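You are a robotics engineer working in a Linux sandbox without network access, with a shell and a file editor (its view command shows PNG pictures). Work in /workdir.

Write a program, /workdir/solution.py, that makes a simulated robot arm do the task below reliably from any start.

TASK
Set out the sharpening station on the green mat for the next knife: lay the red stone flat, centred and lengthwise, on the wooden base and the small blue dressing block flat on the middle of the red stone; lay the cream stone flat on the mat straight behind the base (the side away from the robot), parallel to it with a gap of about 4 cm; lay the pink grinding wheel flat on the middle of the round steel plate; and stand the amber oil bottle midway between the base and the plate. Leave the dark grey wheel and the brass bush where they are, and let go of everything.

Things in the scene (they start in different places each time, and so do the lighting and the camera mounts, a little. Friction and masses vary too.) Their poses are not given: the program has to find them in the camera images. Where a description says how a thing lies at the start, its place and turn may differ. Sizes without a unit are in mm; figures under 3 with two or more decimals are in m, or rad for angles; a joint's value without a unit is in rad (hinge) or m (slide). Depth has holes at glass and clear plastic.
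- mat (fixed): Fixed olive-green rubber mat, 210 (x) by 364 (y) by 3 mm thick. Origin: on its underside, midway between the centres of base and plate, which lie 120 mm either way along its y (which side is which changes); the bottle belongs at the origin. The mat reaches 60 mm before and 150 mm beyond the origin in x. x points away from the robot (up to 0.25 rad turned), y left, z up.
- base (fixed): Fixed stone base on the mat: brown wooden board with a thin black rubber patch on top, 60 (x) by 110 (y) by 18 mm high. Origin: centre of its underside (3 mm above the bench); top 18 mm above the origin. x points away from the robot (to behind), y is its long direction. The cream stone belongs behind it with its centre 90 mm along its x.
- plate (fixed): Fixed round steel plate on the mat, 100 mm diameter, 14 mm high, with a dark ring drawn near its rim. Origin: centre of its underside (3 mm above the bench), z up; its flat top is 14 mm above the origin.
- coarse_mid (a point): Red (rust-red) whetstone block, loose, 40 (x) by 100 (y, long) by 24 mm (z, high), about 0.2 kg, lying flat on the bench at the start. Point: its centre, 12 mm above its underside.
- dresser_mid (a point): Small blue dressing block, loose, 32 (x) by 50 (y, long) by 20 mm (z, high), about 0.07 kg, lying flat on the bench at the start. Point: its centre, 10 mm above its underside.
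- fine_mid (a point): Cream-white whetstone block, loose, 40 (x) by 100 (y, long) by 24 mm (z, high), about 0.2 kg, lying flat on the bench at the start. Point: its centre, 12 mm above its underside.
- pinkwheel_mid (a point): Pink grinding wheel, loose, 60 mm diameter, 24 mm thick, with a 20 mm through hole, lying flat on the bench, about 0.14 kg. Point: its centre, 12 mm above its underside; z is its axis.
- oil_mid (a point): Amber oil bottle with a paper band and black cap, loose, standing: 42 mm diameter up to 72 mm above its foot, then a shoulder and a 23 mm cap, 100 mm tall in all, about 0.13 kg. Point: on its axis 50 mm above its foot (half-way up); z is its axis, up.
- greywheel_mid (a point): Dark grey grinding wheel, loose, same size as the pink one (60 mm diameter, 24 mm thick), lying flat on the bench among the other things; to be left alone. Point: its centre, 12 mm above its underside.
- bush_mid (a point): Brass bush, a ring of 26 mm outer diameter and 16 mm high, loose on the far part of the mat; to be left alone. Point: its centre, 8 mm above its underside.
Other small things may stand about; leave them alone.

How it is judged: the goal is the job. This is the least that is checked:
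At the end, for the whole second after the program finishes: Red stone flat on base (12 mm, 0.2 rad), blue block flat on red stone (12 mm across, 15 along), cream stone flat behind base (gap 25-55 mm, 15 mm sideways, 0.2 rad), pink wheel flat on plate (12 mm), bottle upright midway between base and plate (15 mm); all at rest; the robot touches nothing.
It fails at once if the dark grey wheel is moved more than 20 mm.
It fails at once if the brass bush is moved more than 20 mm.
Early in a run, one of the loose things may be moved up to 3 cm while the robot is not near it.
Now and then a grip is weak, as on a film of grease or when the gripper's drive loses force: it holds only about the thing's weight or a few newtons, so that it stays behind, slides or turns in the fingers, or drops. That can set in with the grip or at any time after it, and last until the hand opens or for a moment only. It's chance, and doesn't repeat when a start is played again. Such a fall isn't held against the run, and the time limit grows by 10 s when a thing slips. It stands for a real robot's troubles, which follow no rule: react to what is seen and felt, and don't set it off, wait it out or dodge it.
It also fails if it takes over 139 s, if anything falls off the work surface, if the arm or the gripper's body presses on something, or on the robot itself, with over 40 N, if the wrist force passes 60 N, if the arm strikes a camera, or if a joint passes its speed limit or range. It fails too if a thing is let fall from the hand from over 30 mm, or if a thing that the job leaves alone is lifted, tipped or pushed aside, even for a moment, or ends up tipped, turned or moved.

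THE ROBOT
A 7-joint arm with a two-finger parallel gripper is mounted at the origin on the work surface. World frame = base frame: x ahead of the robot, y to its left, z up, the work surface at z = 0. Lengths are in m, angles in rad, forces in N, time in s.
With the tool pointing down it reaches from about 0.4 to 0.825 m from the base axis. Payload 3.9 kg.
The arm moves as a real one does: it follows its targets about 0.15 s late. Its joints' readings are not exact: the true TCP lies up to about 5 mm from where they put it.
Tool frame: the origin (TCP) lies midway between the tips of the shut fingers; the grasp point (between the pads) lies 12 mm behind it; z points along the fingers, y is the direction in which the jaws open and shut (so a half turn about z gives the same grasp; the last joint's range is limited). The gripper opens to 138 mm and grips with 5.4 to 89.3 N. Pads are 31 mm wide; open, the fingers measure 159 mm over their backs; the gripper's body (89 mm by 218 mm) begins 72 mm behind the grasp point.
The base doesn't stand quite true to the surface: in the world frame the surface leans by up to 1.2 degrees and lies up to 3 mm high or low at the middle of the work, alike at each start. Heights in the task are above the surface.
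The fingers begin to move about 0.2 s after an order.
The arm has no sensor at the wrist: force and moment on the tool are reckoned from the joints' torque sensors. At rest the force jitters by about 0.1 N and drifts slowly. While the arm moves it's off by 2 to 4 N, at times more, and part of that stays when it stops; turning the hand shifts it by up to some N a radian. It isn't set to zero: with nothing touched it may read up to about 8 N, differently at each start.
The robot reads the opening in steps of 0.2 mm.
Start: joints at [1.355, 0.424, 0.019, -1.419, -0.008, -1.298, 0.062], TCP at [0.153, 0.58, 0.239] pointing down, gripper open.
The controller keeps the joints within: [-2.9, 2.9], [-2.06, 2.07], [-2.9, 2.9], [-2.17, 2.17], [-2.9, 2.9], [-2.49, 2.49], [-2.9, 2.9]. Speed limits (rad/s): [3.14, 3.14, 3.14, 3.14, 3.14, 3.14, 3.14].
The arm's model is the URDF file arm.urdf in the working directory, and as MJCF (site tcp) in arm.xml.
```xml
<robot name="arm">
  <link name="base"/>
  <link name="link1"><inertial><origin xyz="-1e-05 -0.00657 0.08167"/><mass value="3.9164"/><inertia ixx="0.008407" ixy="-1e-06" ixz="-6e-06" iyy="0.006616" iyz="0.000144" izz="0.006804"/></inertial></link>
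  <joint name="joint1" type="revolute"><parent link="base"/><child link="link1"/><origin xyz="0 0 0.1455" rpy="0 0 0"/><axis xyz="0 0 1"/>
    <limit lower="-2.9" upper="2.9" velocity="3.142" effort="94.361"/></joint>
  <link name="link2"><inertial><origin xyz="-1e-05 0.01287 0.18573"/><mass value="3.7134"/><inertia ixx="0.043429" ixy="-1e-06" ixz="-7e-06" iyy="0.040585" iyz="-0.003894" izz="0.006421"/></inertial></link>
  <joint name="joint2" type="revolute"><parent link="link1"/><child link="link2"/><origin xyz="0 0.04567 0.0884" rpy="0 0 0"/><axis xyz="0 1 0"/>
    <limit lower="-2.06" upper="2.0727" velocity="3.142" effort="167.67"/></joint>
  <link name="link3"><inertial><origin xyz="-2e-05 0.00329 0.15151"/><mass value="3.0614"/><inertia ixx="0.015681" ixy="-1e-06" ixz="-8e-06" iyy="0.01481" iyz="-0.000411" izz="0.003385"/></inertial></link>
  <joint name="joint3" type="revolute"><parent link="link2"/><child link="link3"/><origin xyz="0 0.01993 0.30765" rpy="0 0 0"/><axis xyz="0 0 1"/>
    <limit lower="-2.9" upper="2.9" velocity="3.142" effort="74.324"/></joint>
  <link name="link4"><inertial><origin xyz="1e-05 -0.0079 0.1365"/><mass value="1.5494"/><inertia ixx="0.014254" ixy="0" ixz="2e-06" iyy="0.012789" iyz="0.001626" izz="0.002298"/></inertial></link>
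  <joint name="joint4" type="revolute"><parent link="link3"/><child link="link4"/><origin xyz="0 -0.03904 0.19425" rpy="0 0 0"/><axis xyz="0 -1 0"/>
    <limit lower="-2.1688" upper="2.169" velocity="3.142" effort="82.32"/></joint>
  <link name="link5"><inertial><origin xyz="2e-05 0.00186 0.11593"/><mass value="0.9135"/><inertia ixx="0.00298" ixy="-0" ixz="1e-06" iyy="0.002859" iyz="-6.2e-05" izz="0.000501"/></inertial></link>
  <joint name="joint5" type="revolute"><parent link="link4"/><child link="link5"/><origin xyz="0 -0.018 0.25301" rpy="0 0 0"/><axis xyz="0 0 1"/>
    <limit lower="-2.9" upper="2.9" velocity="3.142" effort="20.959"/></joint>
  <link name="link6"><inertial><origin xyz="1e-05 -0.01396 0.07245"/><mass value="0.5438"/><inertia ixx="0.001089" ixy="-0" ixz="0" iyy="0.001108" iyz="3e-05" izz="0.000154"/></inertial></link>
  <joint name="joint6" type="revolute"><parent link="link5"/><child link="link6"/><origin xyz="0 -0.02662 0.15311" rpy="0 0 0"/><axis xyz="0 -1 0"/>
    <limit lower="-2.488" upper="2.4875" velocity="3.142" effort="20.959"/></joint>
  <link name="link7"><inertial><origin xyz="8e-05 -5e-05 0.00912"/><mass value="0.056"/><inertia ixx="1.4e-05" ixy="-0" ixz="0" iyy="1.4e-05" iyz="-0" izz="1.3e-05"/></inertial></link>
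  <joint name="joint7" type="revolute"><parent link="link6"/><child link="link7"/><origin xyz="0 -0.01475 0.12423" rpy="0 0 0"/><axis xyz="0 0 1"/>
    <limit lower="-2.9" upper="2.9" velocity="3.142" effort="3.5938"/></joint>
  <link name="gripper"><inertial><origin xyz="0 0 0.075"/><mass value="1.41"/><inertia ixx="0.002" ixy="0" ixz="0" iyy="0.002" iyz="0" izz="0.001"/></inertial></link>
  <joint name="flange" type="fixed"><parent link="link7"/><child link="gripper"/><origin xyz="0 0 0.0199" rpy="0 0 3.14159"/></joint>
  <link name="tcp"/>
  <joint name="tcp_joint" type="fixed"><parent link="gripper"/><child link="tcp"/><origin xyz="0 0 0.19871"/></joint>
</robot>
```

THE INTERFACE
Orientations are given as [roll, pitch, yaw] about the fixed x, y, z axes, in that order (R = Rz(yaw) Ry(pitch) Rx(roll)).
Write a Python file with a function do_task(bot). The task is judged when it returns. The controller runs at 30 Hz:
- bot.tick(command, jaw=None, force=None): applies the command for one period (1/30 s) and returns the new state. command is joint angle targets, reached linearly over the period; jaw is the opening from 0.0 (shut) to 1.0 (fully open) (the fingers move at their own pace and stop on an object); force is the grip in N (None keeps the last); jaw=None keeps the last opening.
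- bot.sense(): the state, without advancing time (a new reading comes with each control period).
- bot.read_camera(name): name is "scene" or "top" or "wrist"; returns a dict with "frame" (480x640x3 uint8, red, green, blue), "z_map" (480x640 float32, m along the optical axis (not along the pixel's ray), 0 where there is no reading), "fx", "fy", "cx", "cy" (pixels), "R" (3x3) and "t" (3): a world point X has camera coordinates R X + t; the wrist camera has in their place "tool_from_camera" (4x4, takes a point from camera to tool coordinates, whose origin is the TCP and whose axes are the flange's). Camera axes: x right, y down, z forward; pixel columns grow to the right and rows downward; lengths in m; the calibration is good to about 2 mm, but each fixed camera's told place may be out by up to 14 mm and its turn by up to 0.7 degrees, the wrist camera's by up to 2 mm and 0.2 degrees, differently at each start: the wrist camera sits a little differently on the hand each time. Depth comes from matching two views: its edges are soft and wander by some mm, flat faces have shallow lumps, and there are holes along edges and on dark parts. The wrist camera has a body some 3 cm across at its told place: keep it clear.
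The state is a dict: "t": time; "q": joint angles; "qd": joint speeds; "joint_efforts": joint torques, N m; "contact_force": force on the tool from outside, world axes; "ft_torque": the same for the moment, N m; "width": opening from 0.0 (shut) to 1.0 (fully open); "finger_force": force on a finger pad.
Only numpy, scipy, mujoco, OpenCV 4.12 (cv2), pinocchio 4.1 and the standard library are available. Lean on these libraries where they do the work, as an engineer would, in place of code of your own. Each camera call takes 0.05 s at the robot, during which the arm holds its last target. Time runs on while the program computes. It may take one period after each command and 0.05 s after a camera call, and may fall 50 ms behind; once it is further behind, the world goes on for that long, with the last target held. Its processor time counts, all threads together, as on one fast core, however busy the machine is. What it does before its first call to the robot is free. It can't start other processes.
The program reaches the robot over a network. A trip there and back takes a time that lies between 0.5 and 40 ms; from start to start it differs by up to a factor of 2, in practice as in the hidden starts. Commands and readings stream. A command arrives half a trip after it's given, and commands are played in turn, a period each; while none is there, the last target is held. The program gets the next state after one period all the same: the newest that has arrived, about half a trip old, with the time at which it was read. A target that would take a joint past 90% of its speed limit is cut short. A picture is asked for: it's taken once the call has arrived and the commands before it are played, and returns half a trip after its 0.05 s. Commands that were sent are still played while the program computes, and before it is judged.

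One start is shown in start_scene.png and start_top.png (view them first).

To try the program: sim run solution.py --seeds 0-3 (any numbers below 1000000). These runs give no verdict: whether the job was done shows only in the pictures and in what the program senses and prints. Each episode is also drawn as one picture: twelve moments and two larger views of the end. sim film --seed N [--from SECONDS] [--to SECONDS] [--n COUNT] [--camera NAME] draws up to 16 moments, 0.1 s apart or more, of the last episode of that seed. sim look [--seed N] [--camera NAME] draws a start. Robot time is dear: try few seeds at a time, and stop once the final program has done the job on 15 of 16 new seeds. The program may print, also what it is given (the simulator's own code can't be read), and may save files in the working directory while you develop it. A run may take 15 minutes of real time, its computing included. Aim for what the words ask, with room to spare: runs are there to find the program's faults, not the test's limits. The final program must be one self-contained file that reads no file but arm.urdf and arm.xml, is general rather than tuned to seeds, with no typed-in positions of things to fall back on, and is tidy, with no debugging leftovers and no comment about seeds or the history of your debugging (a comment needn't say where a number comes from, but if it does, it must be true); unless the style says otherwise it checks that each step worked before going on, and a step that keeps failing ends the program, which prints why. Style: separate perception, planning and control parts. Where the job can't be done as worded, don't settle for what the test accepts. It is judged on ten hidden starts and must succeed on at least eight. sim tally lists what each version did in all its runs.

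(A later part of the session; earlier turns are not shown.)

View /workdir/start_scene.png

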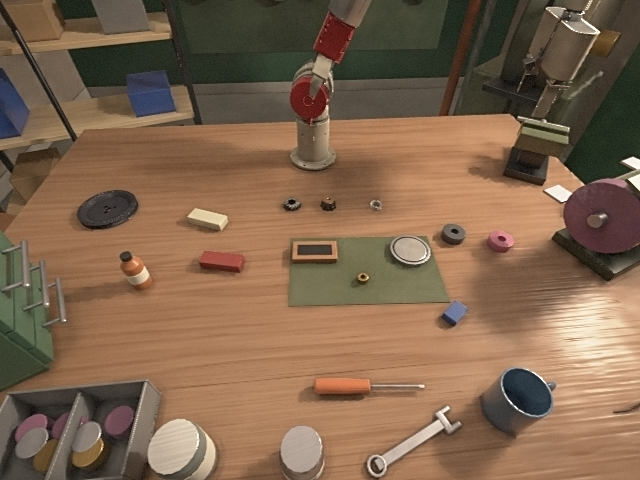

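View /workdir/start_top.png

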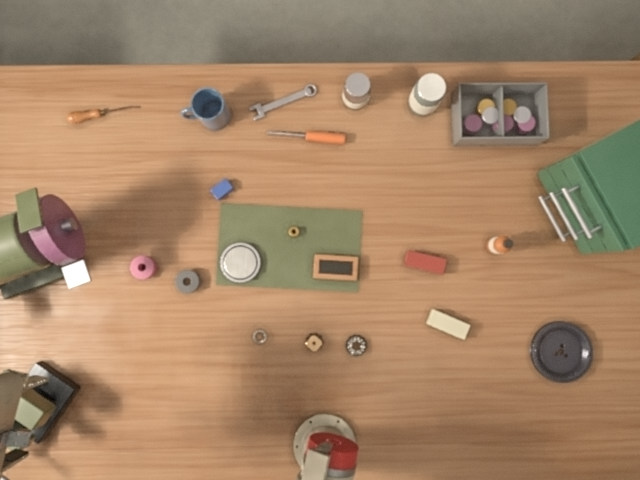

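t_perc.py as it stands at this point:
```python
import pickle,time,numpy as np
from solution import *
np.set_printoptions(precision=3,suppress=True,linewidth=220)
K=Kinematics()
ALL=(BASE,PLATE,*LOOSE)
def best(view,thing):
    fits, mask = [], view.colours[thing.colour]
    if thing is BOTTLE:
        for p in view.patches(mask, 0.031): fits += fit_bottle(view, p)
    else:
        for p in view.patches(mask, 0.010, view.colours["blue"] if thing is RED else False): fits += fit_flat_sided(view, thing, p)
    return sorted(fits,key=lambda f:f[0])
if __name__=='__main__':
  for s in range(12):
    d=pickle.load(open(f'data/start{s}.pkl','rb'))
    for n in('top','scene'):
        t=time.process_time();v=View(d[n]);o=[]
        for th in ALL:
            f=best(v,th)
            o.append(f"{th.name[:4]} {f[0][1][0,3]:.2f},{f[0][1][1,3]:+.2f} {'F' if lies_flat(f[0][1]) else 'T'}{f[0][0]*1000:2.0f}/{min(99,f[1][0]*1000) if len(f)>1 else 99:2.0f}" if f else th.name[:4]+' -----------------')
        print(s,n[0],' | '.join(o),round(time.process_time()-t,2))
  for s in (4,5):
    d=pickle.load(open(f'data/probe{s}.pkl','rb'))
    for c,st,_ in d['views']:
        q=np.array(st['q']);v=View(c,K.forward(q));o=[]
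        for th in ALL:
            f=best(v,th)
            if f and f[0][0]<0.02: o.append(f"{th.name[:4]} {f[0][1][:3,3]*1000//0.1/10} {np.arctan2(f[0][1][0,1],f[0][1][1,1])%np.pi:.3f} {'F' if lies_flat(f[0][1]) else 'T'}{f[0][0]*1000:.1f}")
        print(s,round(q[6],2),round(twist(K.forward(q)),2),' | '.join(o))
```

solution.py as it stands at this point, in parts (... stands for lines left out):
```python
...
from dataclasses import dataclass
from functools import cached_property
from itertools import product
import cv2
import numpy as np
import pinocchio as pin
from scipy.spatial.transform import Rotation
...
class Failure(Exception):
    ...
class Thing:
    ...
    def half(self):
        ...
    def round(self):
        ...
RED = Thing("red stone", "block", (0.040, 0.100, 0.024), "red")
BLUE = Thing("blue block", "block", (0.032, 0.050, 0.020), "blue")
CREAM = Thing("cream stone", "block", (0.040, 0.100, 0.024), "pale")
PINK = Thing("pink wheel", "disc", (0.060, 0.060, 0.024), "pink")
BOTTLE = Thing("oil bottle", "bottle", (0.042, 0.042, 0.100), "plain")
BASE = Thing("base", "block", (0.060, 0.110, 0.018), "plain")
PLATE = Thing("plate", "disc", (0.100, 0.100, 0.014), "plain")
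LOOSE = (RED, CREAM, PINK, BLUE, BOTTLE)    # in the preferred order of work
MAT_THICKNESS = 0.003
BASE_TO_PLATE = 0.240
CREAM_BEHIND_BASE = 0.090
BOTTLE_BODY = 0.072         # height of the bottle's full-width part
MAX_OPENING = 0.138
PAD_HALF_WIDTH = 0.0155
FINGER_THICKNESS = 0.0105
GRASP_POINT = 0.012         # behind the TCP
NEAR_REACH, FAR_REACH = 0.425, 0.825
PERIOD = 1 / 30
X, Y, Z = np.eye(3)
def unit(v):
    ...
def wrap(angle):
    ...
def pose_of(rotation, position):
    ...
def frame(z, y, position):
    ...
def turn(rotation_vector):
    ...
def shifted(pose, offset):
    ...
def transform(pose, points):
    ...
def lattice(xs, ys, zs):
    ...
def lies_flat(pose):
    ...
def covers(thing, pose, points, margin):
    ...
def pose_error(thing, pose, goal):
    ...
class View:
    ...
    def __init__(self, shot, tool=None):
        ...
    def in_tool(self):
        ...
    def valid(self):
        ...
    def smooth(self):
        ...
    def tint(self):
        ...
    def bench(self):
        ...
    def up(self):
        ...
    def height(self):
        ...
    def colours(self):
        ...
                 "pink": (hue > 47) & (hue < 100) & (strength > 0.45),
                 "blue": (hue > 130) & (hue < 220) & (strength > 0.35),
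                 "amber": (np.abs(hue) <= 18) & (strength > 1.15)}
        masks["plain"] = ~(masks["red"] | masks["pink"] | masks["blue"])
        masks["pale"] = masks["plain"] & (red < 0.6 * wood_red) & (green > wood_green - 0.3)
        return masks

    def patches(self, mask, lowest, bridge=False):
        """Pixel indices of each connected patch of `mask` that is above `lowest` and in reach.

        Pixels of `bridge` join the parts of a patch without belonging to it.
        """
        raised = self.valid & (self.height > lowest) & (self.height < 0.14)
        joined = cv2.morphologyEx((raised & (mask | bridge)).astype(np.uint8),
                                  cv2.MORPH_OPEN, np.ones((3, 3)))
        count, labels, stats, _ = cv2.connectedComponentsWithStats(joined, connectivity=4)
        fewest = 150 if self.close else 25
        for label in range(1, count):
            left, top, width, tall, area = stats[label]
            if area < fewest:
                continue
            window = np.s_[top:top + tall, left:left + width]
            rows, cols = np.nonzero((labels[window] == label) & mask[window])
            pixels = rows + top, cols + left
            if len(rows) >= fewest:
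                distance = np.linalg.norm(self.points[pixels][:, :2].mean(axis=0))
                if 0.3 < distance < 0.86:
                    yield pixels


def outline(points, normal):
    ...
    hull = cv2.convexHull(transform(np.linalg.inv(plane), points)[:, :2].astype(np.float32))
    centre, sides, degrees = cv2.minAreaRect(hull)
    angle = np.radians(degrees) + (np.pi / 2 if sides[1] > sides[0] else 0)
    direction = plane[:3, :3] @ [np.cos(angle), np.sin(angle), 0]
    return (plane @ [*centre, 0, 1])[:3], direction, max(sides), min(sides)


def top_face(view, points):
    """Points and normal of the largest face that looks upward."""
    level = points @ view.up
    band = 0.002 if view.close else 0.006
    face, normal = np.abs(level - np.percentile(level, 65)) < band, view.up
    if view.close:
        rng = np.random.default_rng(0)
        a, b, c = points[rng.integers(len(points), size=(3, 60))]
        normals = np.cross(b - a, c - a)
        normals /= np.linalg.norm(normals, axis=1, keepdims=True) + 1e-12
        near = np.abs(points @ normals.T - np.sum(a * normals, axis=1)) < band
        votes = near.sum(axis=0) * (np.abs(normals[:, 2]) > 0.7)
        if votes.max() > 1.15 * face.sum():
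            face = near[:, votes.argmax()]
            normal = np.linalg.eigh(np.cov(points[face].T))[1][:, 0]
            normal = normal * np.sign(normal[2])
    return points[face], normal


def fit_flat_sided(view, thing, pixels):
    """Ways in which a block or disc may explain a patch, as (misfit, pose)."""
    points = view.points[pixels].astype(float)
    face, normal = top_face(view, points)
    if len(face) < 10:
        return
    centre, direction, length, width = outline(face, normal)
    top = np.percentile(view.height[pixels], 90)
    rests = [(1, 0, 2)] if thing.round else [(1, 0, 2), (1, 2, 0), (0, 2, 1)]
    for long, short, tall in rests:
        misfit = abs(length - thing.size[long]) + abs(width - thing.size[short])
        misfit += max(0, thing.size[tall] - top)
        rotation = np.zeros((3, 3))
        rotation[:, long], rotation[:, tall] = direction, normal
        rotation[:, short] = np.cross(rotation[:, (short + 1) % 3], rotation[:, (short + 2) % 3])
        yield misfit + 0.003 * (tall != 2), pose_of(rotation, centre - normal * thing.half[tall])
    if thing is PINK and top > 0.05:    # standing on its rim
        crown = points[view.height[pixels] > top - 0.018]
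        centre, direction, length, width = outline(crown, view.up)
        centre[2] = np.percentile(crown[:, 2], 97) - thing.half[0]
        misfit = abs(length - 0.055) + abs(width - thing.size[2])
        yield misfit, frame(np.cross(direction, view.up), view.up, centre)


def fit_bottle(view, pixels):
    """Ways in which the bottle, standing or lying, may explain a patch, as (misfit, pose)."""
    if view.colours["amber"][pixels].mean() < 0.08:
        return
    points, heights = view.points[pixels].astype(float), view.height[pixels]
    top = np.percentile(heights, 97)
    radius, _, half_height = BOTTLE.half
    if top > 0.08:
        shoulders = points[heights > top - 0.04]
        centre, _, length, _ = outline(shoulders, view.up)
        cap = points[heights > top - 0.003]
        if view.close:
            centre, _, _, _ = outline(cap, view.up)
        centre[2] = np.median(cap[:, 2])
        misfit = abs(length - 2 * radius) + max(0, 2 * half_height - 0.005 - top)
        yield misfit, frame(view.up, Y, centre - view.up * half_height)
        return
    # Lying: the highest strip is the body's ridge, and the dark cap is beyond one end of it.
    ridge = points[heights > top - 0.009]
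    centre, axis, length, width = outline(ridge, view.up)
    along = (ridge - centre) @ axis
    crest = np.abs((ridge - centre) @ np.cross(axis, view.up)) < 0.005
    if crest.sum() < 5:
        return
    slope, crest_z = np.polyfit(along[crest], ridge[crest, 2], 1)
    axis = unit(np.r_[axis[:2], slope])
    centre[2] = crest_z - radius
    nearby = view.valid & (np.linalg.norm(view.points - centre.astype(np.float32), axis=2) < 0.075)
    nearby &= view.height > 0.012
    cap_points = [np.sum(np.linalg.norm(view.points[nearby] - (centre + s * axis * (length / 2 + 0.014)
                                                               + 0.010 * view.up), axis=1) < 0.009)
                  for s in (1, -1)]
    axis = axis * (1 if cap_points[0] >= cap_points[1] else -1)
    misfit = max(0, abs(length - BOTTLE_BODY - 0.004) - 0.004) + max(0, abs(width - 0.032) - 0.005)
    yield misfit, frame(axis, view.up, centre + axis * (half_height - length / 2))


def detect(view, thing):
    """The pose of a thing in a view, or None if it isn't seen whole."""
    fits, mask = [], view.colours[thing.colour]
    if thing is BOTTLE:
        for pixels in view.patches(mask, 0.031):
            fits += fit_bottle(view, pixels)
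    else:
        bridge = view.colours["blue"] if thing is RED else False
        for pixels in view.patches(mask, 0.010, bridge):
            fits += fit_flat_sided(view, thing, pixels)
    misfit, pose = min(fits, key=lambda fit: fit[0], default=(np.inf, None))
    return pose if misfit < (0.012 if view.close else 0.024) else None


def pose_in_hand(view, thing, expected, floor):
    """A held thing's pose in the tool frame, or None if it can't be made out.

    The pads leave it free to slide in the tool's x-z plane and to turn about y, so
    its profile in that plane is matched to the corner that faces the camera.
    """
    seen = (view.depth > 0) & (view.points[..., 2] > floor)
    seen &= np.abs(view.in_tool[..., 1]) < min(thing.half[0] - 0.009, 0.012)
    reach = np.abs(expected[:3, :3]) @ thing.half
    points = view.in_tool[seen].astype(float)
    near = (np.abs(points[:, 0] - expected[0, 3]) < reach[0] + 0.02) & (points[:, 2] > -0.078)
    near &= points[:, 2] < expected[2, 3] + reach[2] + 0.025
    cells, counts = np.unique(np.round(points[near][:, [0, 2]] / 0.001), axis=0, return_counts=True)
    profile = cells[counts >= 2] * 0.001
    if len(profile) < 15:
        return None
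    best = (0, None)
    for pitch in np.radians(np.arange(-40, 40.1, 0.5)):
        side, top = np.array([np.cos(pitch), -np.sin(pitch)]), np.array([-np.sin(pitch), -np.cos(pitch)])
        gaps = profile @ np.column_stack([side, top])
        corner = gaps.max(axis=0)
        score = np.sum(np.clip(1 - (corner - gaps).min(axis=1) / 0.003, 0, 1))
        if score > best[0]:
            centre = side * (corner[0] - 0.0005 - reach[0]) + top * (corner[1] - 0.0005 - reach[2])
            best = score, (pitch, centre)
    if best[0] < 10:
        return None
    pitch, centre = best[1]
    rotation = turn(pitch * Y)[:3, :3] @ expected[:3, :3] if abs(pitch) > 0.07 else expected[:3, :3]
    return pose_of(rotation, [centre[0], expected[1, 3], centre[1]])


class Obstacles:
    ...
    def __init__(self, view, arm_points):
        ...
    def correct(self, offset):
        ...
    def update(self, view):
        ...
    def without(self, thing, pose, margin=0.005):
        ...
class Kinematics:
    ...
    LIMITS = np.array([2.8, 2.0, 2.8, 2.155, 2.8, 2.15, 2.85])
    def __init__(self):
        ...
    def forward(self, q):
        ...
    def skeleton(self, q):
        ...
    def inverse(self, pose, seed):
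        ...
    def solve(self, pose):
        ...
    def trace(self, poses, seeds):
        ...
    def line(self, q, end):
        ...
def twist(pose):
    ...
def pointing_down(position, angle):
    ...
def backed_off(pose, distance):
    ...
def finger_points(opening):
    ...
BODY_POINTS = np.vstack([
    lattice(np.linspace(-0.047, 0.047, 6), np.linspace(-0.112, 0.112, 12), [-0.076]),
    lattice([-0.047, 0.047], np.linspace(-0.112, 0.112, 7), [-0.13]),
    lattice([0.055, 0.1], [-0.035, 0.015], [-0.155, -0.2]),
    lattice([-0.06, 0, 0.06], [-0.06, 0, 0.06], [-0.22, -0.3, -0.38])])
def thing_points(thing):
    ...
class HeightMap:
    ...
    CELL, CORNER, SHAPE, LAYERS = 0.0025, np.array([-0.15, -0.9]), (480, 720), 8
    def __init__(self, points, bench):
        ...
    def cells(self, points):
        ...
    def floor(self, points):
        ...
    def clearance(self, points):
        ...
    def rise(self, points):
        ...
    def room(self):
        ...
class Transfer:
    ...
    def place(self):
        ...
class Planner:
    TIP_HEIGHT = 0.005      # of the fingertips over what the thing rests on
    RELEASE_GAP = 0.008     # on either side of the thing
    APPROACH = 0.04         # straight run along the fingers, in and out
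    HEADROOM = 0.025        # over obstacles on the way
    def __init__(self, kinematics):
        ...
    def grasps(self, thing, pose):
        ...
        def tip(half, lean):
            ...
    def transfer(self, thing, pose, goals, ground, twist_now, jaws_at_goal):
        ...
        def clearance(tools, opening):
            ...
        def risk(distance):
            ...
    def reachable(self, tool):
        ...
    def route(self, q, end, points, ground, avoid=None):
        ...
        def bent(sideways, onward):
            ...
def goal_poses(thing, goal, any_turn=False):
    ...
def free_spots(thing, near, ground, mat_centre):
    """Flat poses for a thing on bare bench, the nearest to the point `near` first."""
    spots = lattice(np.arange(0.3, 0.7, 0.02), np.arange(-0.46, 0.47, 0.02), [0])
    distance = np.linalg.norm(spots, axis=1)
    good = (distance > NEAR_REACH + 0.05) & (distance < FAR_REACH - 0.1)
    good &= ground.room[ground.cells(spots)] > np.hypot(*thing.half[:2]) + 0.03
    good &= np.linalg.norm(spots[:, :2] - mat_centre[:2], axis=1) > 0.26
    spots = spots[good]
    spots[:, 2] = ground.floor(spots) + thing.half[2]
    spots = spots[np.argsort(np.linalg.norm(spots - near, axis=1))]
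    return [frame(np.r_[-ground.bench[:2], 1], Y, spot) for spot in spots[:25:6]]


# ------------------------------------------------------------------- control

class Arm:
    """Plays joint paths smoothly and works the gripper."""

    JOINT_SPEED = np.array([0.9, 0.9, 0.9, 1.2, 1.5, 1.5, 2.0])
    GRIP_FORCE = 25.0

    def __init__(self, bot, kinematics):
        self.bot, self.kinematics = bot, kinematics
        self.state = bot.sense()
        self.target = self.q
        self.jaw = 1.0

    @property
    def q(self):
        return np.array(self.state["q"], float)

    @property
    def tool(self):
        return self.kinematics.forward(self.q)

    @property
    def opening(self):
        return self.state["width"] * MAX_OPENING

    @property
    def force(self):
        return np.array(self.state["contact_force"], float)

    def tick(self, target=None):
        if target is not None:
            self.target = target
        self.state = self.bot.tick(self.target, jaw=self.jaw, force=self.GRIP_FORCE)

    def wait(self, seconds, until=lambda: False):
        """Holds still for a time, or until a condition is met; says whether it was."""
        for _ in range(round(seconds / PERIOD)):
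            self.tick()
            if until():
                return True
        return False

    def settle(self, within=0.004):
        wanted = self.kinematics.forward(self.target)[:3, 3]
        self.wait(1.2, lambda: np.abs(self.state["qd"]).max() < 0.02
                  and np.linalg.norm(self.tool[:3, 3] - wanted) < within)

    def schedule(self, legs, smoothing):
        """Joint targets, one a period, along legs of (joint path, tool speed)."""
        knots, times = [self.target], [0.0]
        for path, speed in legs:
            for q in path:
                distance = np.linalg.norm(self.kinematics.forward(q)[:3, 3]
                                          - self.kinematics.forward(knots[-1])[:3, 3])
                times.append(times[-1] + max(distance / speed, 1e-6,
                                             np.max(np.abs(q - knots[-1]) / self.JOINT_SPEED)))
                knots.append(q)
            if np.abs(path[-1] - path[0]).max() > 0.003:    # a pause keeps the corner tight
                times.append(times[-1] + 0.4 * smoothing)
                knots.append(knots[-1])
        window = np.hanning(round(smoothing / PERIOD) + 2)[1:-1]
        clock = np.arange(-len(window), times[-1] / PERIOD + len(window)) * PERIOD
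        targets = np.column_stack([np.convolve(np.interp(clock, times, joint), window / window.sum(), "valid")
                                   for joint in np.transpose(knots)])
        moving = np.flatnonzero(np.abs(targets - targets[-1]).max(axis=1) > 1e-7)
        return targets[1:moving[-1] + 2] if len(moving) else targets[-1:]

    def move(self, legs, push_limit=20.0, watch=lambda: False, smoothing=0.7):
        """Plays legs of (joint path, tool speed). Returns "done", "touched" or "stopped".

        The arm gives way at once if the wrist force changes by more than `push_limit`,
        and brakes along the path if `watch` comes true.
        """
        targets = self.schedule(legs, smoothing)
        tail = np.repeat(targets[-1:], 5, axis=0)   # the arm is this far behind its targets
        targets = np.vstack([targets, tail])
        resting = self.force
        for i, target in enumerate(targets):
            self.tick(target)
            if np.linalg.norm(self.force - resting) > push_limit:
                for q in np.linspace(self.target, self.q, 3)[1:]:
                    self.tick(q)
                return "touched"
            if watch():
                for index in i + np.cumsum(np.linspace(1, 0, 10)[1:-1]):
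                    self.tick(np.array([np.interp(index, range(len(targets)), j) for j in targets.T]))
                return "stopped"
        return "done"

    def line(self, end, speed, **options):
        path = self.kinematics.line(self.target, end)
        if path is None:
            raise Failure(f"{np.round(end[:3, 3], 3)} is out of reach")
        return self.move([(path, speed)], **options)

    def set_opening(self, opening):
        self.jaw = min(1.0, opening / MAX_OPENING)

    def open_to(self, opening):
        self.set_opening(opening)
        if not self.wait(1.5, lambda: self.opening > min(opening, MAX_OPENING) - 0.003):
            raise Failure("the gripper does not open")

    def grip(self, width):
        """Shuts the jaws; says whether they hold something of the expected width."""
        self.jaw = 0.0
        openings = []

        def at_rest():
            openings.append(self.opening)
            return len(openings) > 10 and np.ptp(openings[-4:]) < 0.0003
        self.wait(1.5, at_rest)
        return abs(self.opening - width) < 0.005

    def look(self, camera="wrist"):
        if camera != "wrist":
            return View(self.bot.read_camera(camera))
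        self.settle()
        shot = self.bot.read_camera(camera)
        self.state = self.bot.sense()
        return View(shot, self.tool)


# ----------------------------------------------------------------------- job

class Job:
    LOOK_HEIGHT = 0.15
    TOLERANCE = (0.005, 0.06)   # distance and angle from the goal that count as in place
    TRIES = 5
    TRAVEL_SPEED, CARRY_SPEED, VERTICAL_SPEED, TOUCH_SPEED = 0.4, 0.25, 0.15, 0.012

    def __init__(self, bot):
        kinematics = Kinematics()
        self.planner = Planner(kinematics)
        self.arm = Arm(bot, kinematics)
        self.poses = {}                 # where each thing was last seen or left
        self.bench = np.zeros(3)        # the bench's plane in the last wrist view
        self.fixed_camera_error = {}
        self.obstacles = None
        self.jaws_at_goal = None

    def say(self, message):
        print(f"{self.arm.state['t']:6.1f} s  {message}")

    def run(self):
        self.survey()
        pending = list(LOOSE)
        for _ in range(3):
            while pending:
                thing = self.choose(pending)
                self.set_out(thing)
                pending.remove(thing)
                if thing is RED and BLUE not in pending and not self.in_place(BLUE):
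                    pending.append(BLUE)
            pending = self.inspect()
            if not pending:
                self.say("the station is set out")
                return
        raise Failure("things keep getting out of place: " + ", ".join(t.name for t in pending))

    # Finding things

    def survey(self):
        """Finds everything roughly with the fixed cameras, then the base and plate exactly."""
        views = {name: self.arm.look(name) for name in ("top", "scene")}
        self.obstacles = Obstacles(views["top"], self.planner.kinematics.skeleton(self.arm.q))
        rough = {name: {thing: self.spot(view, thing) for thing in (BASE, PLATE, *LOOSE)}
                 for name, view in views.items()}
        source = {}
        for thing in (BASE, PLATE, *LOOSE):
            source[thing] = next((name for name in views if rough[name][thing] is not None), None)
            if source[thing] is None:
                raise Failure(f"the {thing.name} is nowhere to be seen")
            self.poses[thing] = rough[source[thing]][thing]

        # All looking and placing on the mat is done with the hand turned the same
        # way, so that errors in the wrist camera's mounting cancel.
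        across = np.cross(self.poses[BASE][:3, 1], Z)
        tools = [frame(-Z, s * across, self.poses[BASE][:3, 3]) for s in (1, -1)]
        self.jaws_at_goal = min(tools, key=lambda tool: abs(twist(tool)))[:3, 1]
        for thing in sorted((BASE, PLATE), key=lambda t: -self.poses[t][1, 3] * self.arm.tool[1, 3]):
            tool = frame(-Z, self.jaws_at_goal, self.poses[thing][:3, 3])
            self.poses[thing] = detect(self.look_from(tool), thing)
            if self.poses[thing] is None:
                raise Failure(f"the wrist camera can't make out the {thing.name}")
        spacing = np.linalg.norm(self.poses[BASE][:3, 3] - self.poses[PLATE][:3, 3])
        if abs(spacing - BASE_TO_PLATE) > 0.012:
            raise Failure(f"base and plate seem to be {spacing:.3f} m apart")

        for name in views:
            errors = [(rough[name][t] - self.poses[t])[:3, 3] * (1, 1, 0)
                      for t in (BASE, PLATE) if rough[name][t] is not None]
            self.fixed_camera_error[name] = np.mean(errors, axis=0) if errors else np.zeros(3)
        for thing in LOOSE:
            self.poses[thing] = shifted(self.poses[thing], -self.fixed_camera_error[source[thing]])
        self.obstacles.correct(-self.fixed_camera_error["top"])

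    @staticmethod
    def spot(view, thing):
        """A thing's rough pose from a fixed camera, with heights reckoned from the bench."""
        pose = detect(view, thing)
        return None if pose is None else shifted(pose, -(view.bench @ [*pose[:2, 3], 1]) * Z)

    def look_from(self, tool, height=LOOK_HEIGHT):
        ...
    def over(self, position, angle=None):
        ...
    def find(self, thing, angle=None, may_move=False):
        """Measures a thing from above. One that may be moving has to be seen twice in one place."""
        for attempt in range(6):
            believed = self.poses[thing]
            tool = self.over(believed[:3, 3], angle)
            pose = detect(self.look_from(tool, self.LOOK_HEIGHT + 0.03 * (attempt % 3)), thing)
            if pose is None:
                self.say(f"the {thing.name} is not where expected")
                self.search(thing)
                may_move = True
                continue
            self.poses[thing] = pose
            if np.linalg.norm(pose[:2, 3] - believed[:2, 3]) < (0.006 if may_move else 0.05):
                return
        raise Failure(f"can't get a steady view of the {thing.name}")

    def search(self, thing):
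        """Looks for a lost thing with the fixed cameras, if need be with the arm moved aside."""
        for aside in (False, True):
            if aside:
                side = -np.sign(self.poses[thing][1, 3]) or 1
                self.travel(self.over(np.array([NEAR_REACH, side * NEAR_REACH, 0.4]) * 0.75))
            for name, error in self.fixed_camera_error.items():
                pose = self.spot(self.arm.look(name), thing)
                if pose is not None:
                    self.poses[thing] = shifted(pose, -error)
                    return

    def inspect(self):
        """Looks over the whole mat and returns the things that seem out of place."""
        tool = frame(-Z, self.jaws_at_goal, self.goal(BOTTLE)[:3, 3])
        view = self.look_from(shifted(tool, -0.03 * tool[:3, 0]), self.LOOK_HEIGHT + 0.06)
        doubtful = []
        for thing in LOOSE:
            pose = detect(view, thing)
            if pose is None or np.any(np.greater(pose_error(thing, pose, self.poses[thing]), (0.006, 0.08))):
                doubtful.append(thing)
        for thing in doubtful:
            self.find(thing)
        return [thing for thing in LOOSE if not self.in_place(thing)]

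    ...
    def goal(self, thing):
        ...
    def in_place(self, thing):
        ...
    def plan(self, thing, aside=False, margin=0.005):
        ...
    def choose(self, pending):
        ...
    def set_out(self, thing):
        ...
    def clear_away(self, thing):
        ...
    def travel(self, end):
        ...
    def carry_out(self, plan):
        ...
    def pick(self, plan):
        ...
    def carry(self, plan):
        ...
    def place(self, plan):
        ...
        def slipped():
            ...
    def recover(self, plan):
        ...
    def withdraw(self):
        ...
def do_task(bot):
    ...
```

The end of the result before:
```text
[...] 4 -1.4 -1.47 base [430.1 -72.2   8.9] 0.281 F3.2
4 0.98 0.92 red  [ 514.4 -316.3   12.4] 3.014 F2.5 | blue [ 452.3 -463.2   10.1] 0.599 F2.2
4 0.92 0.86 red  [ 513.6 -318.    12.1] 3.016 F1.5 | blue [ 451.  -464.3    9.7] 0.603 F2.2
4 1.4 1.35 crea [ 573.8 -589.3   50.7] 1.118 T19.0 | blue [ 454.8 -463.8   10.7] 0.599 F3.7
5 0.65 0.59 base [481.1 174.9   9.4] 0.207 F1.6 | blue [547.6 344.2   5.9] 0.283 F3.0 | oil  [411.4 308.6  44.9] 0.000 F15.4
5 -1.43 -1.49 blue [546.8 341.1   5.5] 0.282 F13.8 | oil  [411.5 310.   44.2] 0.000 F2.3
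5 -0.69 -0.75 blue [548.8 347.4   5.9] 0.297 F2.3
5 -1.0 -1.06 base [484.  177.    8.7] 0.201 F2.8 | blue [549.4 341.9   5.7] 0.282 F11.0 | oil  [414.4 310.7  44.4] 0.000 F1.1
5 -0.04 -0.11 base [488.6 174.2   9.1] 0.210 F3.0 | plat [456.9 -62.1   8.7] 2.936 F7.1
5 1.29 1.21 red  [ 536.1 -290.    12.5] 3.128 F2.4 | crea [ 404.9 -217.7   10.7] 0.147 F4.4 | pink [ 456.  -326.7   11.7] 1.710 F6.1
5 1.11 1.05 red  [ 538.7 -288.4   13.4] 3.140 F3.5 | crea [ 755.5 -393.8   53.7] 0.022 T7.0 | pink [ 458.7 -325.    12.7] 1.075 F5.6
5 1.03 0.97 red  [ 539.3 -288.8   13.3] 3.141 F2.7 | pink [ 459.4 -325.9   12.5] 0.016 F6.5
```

```bash
cd /workdir; python - <<'E'
s=open('solution.py').read()
a=s.index('def top_face');b=s.index('def fit_flat_sided')
s=s[:a]+'''def top_face(view, points):
    """Points and normal of the largest face that looks upward."""
    level = points @ view.up
    band = 0.0025 if view.close else 0.009
    face, normal = np.abs(level - np.percentile(level, 65)) < band, view.up
    if view.close:
        rng = np.random.default_rng(0)
        a, b, c = points[rng.integers(len(points), size=(3, 60))]
        normals = np.cross(b - a, c - a)
        normals /= np.linalg.norm(normals, axis=1, keepdims=True) + 1e-12
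        near = np.abs(points @ normals.T - np.sum(a * normals, axis=1)) < band
        votes = near.sum(axis=0) * (np.abs(normals[:, 2]) > 0.7)
        if votes.max() > 1.1 * face.sum():
            face = near[:, votes.argmax()]
        if face.sum() > 10:
            fitted = np.linalg.eigh(np.cov(points[face].T))[1][:, 0]
            if abs(fitted @ normal) < np.cos(0.05):
                normal = fitted * np.sign(fitted[2])
    return points[face], normal


'''+s[b:]
s=s.replace('''        misfit += max(0, thing.size[tall] - top)
''','''        misfit += max(thing.size[tall] - top, 0.15 * (top - thing.size[tall]))
''')
s=s.replace("max(0, 2 * half_height - 0.005 - top)","0.5 * abs(top - 2 * half_height)")
a=s.index('def detect');b=s.index('def pose_in_hand')
s=s[:a]+'''def candidates(view, thing):
    """Every pose that a thing may have in a view, as (misfit, pose)."""
    rider = view.colours["blue"] & (thing is RED)   # the blue block may lie on the red stone
    for pixels in view.patches(view.colours[thing.colour], 0.031 if thing is BOTTLE else 0.010, rider):
        fits = fit_bottle(view, pixels) if thing is BOTTLE else fit_flat_sided(view, thing, pixels)
        crowding = view.overtopped(pixels, rider)
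        yield from ((misfit + 0.04 * crowding, pose) for misfit, pose in fits)


def detect(view, thing, near=None, flat=False):
    """The pose of a thing in a view, or None if it isn't seen whole.

    Poses close to the point `near` are preferred. With `flat`, the thing is known not to be tipped.
    """
    fits = [(misfit + (0 if near is None else 0.03 * np.linalg.norm(pose[:2, 3] - near[:2])), pose)
            for misfit, pose in candidates(view, thing)
            if misfit < (0.016 if view.close else 0.028) and (lies_flat(pose) or not flat)]
    return min(fits, key=lambda fit: fit[0], default=(None, None))[1]


'''+s[b:]
s=s.replace('''                if 0.3 < distance < 0.86:
                    yield pixels
''','''                if 0.3 < distance < FAR_REACH:
                    yield pixels

    def overtopped(self, pixels, ignore):
        """The share of a patch's border that is at least as high as it: large for a part of something bigger."""
        patch = np.zeros(self.depth.shape, np.uint8)
        patch[pixels] = 1
        inner, outer = (cv2.dilate(patch, np.ones((n, n))) for n in ((7, 13) if self.close else (5, 9)))
        border = (outer > inner) & self.valid & ~ignore
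        return np.mean(self.height[border] > np.median(self.height[pixels]) - 0.005) if border.any() else 1
''').replace("lowest, bridge=False","lowest, bridge")
s=s.replace("self.spot(view, thing) for","self.spot(view, thing, flat=True) for").replace('''    def spot(view, thing):''','''    def spot(view, thing, **hints):''').replace('''        pose = detect(view, thing)
        return None if pose''','''        pose = detect(view, thing, **hints)
        return None if pose''')
s=s.replace("detect(self.look_from(tool), thing)","detect(self.look_from(tool), thing, tool[:3, 3], flat=True)")
s=s.replace("0.03 * (attempt % 3)), thing)","0.03 * (attempt % 3)), thing, believed[:3, 3])")
s=s.replace("self.spot(self.arm.look(name), thing)","self.spot(self.arm.look(name), thing, near=self.poses[thing][:3, 3])")
s=s.replace('''            pose = detect(view, thing)
''','''            pose = detect(view, thing, self.poses[thing][:3, 3])
''')
open('solution.py','w').write(s)
s=open('t_perc.py').read()
a=s.index('    fits, mask');b=s.index("if __name")
s=s[:a]+"    return sorted([f for f in candidates(view,thing) if view.close or lies_flat(f[1])],key=lambda f:f[0])\n"+s[b:]
open('t_perc.py','w').write(s)
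E
python t_perc.py
```

```text
0 t base 0.52,-0.10 F 7/24 | plat 0.58,+0.13 F 2/53 | red  0.66,+0.29 F 4/99 | crea 0.33,+0.37 F 7/43 | pink 0.33,-0.37 F 8/96 | blue 0.42,+0.30 F 4/99 | oil  0.61,-0.26 F 0/99 0.17
0 s base 0.50,-0.11 F 7/19 | plat 0.56,+0.12 F 4/45 | red  0.64,+0.29 F11/99 | crea 0.31,+0.36 F12/57 | pink 0.32,-0.37 F13/99 | blue 0.40,+0.30 F 7/99 | oil  0.59,-0.26 F 4/99 0.07
1 t base 0.62,-0.17 F 7/29 | plat 0.57,+0.06 F 6/50 | red  0.45,-0.21 F 1/99 | crea 0.53,+0.44 F 2/43 | pink 0.29,+0.36 F 9/95 | blue 0.53,-0.41 F 3/99 | oil  0.65,+0.28 F 4/99 0.06
1 s base 0.63,-0.19 F10/18 | plat 0.58,+0.04 F 2/47 | red  0.47,-0.23 F10/99 | crea 0.54,+0.42 F13/36 | pink 0.31,+0.33 F15/99 | blue 0.55,-0.43 F 4/99 | oil  0.66,+0.26 F 4/99 0.06
2 t base 0.44,-0.13 F 2/23 | plat 0.49,+0.10 F 5/50 | red  0.55,+0.26 F 4/99 | crea 0.35,+0.36 F 6/52 | pink 0.41,-0.45 F 7/99 | blue 0.61,-0.30 F 4/99 | oil  0.48,+0.47 F 1/99 0.06
2 s base 0.42,-0.13 F14/20 | plat 0.47,+0.11 F 2/44 | red  0.53,+0.27 F12/99 | crea 0.33,+0.37 F15/57 | pink 0.40,-0.44 F16/99 | blue 0.60,-0.29 F10/99 | oil  0.45,+0.49 F22/99 0.05
3 t base 0.50,-0.10 F 4/27 | plat 0.49,+0.14 F 6/54 | red  0.54,-0.42 F 3/99 | crea 0.55,+0.32 F 3/45 | pink 0.43,+0.41 F14/99 | blue 0.51,-0.29 F 5/99 | oil  0.34,+0.31 F 6/38 0.05
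3 s base 0.50,-0.09 F12/19 | plat 0.49,+0.15 F13/44 | red  0.54,-0.41 F10/69 | crea 0.55,+0.33 F 8/58 | pink 0.43,+0.41 F26/99 | blue 0.51,-0.28 F 7/99 | oil  0.32,+0.32 F30/99 0.06
4 t base 0.43,-0.06 F 7/27 | plat 0.48,+0.17 F 6/52 | red  0.52,-0.33 F 4/99 | crea 0.40,+0.37 F 4/51 | pink 0.57,+0.39 F11/99 | blue 0.45,-0.46 F 5/99 | oil  0.46,+0.42 F 2/66 0.07
4 s base 0.42,-0.07 F17/18 | plat 0.47,+0.17 F 5/43 | red  0.52,-0.34 F 9/93 | crea 0.39,+0.36 F10/57 | pink 0.57,+0.39 F26/98 | blue 0.45,-0.47 F10/99 | oil  0.44,+0.42 F13/99 0.06
5 t base 0.49,+0.18 F 7/24 | plat 0.46,-0.06 F 6/52 | red  0.54,-0.29 F 5/99 | crea 0.39,-0.20 F 6/51 | pink 0.46,-0.33 F13/99 | blue 0.55,+0.35 F 7/99 | oil  0.42,+0.31 F 2/36 0.06
5 s base 0.48,+0.17 F 8/22 | plat 0.46,-0.07 F 6/46 | red  0.54,-0.29 F 9/99 | crea 0.39,-0.21 F 9/60 | pink 0.47,-0.33 F18/99 | blue 0.55,+0.34 F 2/99 | oil  0.40,+0.31 F21/99 0.06
6 t base 0.44,+0.05 F 8/29 | plat 0.43,-0.19 F 7/52 | red  0.51,+0.27 F 1/89 | crea 0.53,-0.35 F 4/55 | pink 0.32,+0.39 F13/99 | blue 0.35,-0.31 F10/99 | oil  0.41,+0.32 F 2/99 0.06
6 s base 0.44,+0.06 F 8/24 | plat 0.43,-0.19 F 3/45 | red  0.52,+0.26 F20/99 | crea 0.54,-0.35 F 6/47 | pink ----------------- | blue 0.36,-0.30 F12/99 | oil  0.41,+0.32 F17/99 0.06
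7 t base 0.44,-0.05 F 5/27 | plat 0.47,+0.19 F 8/52 | red  0.40,+0.42 F 0/95 | crea 0.40,-0.41 F 3/50 | pink 0.51,-0.22 F10/99 | blue 0.36,+0.25 F 6/99 | oil  0.35,-0.25 F 4/99 0.06
7 s base 0.42,-0.04 F 9/24 | plat 0.46,+0.20 F 5/46 | red  0.40,+0.43 F 2/85 | crea 0.39,-0.40 F10/51 | pink 0.50,-0.20 F26/99 | blue ----------------- | oil  0.34,-0.25 F 1/99 0.07
8 t base 0.52,+0.08 F 6/23 | plat 0.56,-0.16 F10/46 | red  0.34,+0.29 F 2/99 | crea 0.47,-0.27 F 8/58 | pink 0.47,+0.36 F10/95 | blue 0.63,-0.36 F 2/99 | oil  0.40,-0.31 F 6/99 0.06
8 s base 0.53,+0.08 F15/21 | plat 0.57,-0.15 F 3/50 | red  0.35,+0.29 F12/88 | crea 0.48,-0.26 F 9/61 | pink 0.48,+0.36 F25/99 | blue 0.64,-0.35 F 4/99 | oil  0.41,-0.31 F19/99 0.05
9 t base 0.47,+0.13 F 7/32 | plat 0.51,-0.11 F 3/51 | red  0.55,-0.27 F 2/99 | crea 0.39,-0.35 F 7/43 | pink 0.61,+0.38 F 9/99 | blue 0.42,+0.34 F 5/99 | oil  0.47,-0.29 F 3/99 0.05
9 s base 0.44,+0.13 F17/35 | plat 0.48,-0.11 F 4/48 | red  0.53,-0.28 F 7/97 | crea 0.37,-0.35 F26/58 | pink 0.59,+0.38 F14/99 | blue 0.39,+0.34 F 6/99 | oil  0.44,-0.29 F 9/99 0.06
10 t base 0.53,-0.08 F 8/26 | plat 0.57,+0.16 F 7/48 | red  0.48,-0.29 F 5/99 | crea 0.61,+0.35 F 5/52 | pink 0.46,+0.28 F15/99 | blue 0.36,+0.39 F 9/99 | oil  0.36,-0.37 F 0/99 0.06
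10 s base 0.53,-0.07 F 9/17 | plat 0.57,+0.17 F 4/46 | red  0.48,-0.28 F 5/89 | crea 0.61,+0.36 F12/60 | pink 0.46,+0.29 F30/99 | blue 0.36,+0.40 F16/99 | oil  0.36,-0.37 F 1/99 0.05
11 t base 0.52,+0.09 F 8/27 | plat 0.47,-0.14 F 6/51 | red  0.43,+0.30 F 4/99 | crea 0.56,-0.42 F 4/59 | pink 0.52,+0.32 F10/99 | blue 0.63,+0.31 F 6/99 | oil  0.30,-0.34 F 3/99 0.06
11 s base 0.53,+0.09 F 9/24 | plat 0.48,-0.15 F 2/46 | red  0.43,+0.29 F13/97 | crea 0.57,-0.43 F 6/51 | pink 0.53,+0.31 F 7/99 | blue 0.64,+0.30 F 8/99 | oil  0.31,-0.35 F10/99 0.06
4 -0.79 -0.84 crea [399.8 360.    5. ] 2.843 F6.8 | oil  [456.6 409.3  43.2] 0.000 F1.3
4 -1.06 -1.12 crea [400.8 356.4   4.5] 2.851 F1.8 | oil  [457.3 408.7  42.7] 0.000 F2.5
4 0.85 0.8 pink [573.7 384.1   6.8] 1.770 F7.0
4 -0.95 -1.02 plat [481.4 160.7   6.1] 2.692 F6.9
4 -1.4 -1.47 base [430.2 -72.2   8.9] 0.283 F3.1
4 0.98 0.92 red  [ 514.3 -316.3   12.3] 3.014 F1.8 | blue [ 452.2 -463.2   10.1] 0.602 F1.3
4 0.92 0.86 red  [ 513.7 -318.    12. ] 3.018 F1.8 | blue [ 451.1 -464.4    9.6] 0.602 F1.4
4 1.4 1.35 blue [ 454.8 -463.7   10.7] 0.599 F3.4
5 0.65 0.59 base [480.9 174.6   9.4] 0.207 F2.5 | blue [547.4 344.2   5.9] 0.279 F1.8 | oil  [411.4 308.6  44.9] 0.000 F15.4
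5 -1.43 -1.49 blue [547.1 340.9   5.5] 0.282 F13.3 | oil  [411.5 310.   44.2] 0.000 F2.4
5 -0.69 -0.75 blue [548.6 347.3   5.9] 0.269 F2.0
5 -1.0 -1.06 base [483.9 177.1   8.7] 0.202 F2.6 | blue [549.4 341.8   5.7] 0.280 F10.8 | oil  [414.4 310.7  44.4] 0.000 F1.1
5 -0.04 -0.11 base [488.5 174.2   9.1] 0.207 F2.8 | plat [457.1 -62.3   8.7] 1.273 F7.2
5 1.29 1.21 red  [ 536.3 -290.1   12.4] 3.127 F1.9 | crea [ 405.  -217.4   10.7] 0.147 F3.0 | pink [ 456.1 -326.8   11.7] 1.716 F5.7
5 1.11 1.05 red  [ 538.7 -287.8   13.4] 3.140 F2.0 | crea [ 407.  -218.2   11.6] 0.161 F8.4 | pink [ 458.8 -324.8   12.7] 1.002 F5.3
5 1.03 0.97 red  [ 539.5 -288.8   13.3] 3.141 F1.8 | pink [ 459.4 -325.9   12.5] 0.027 F6.4
```

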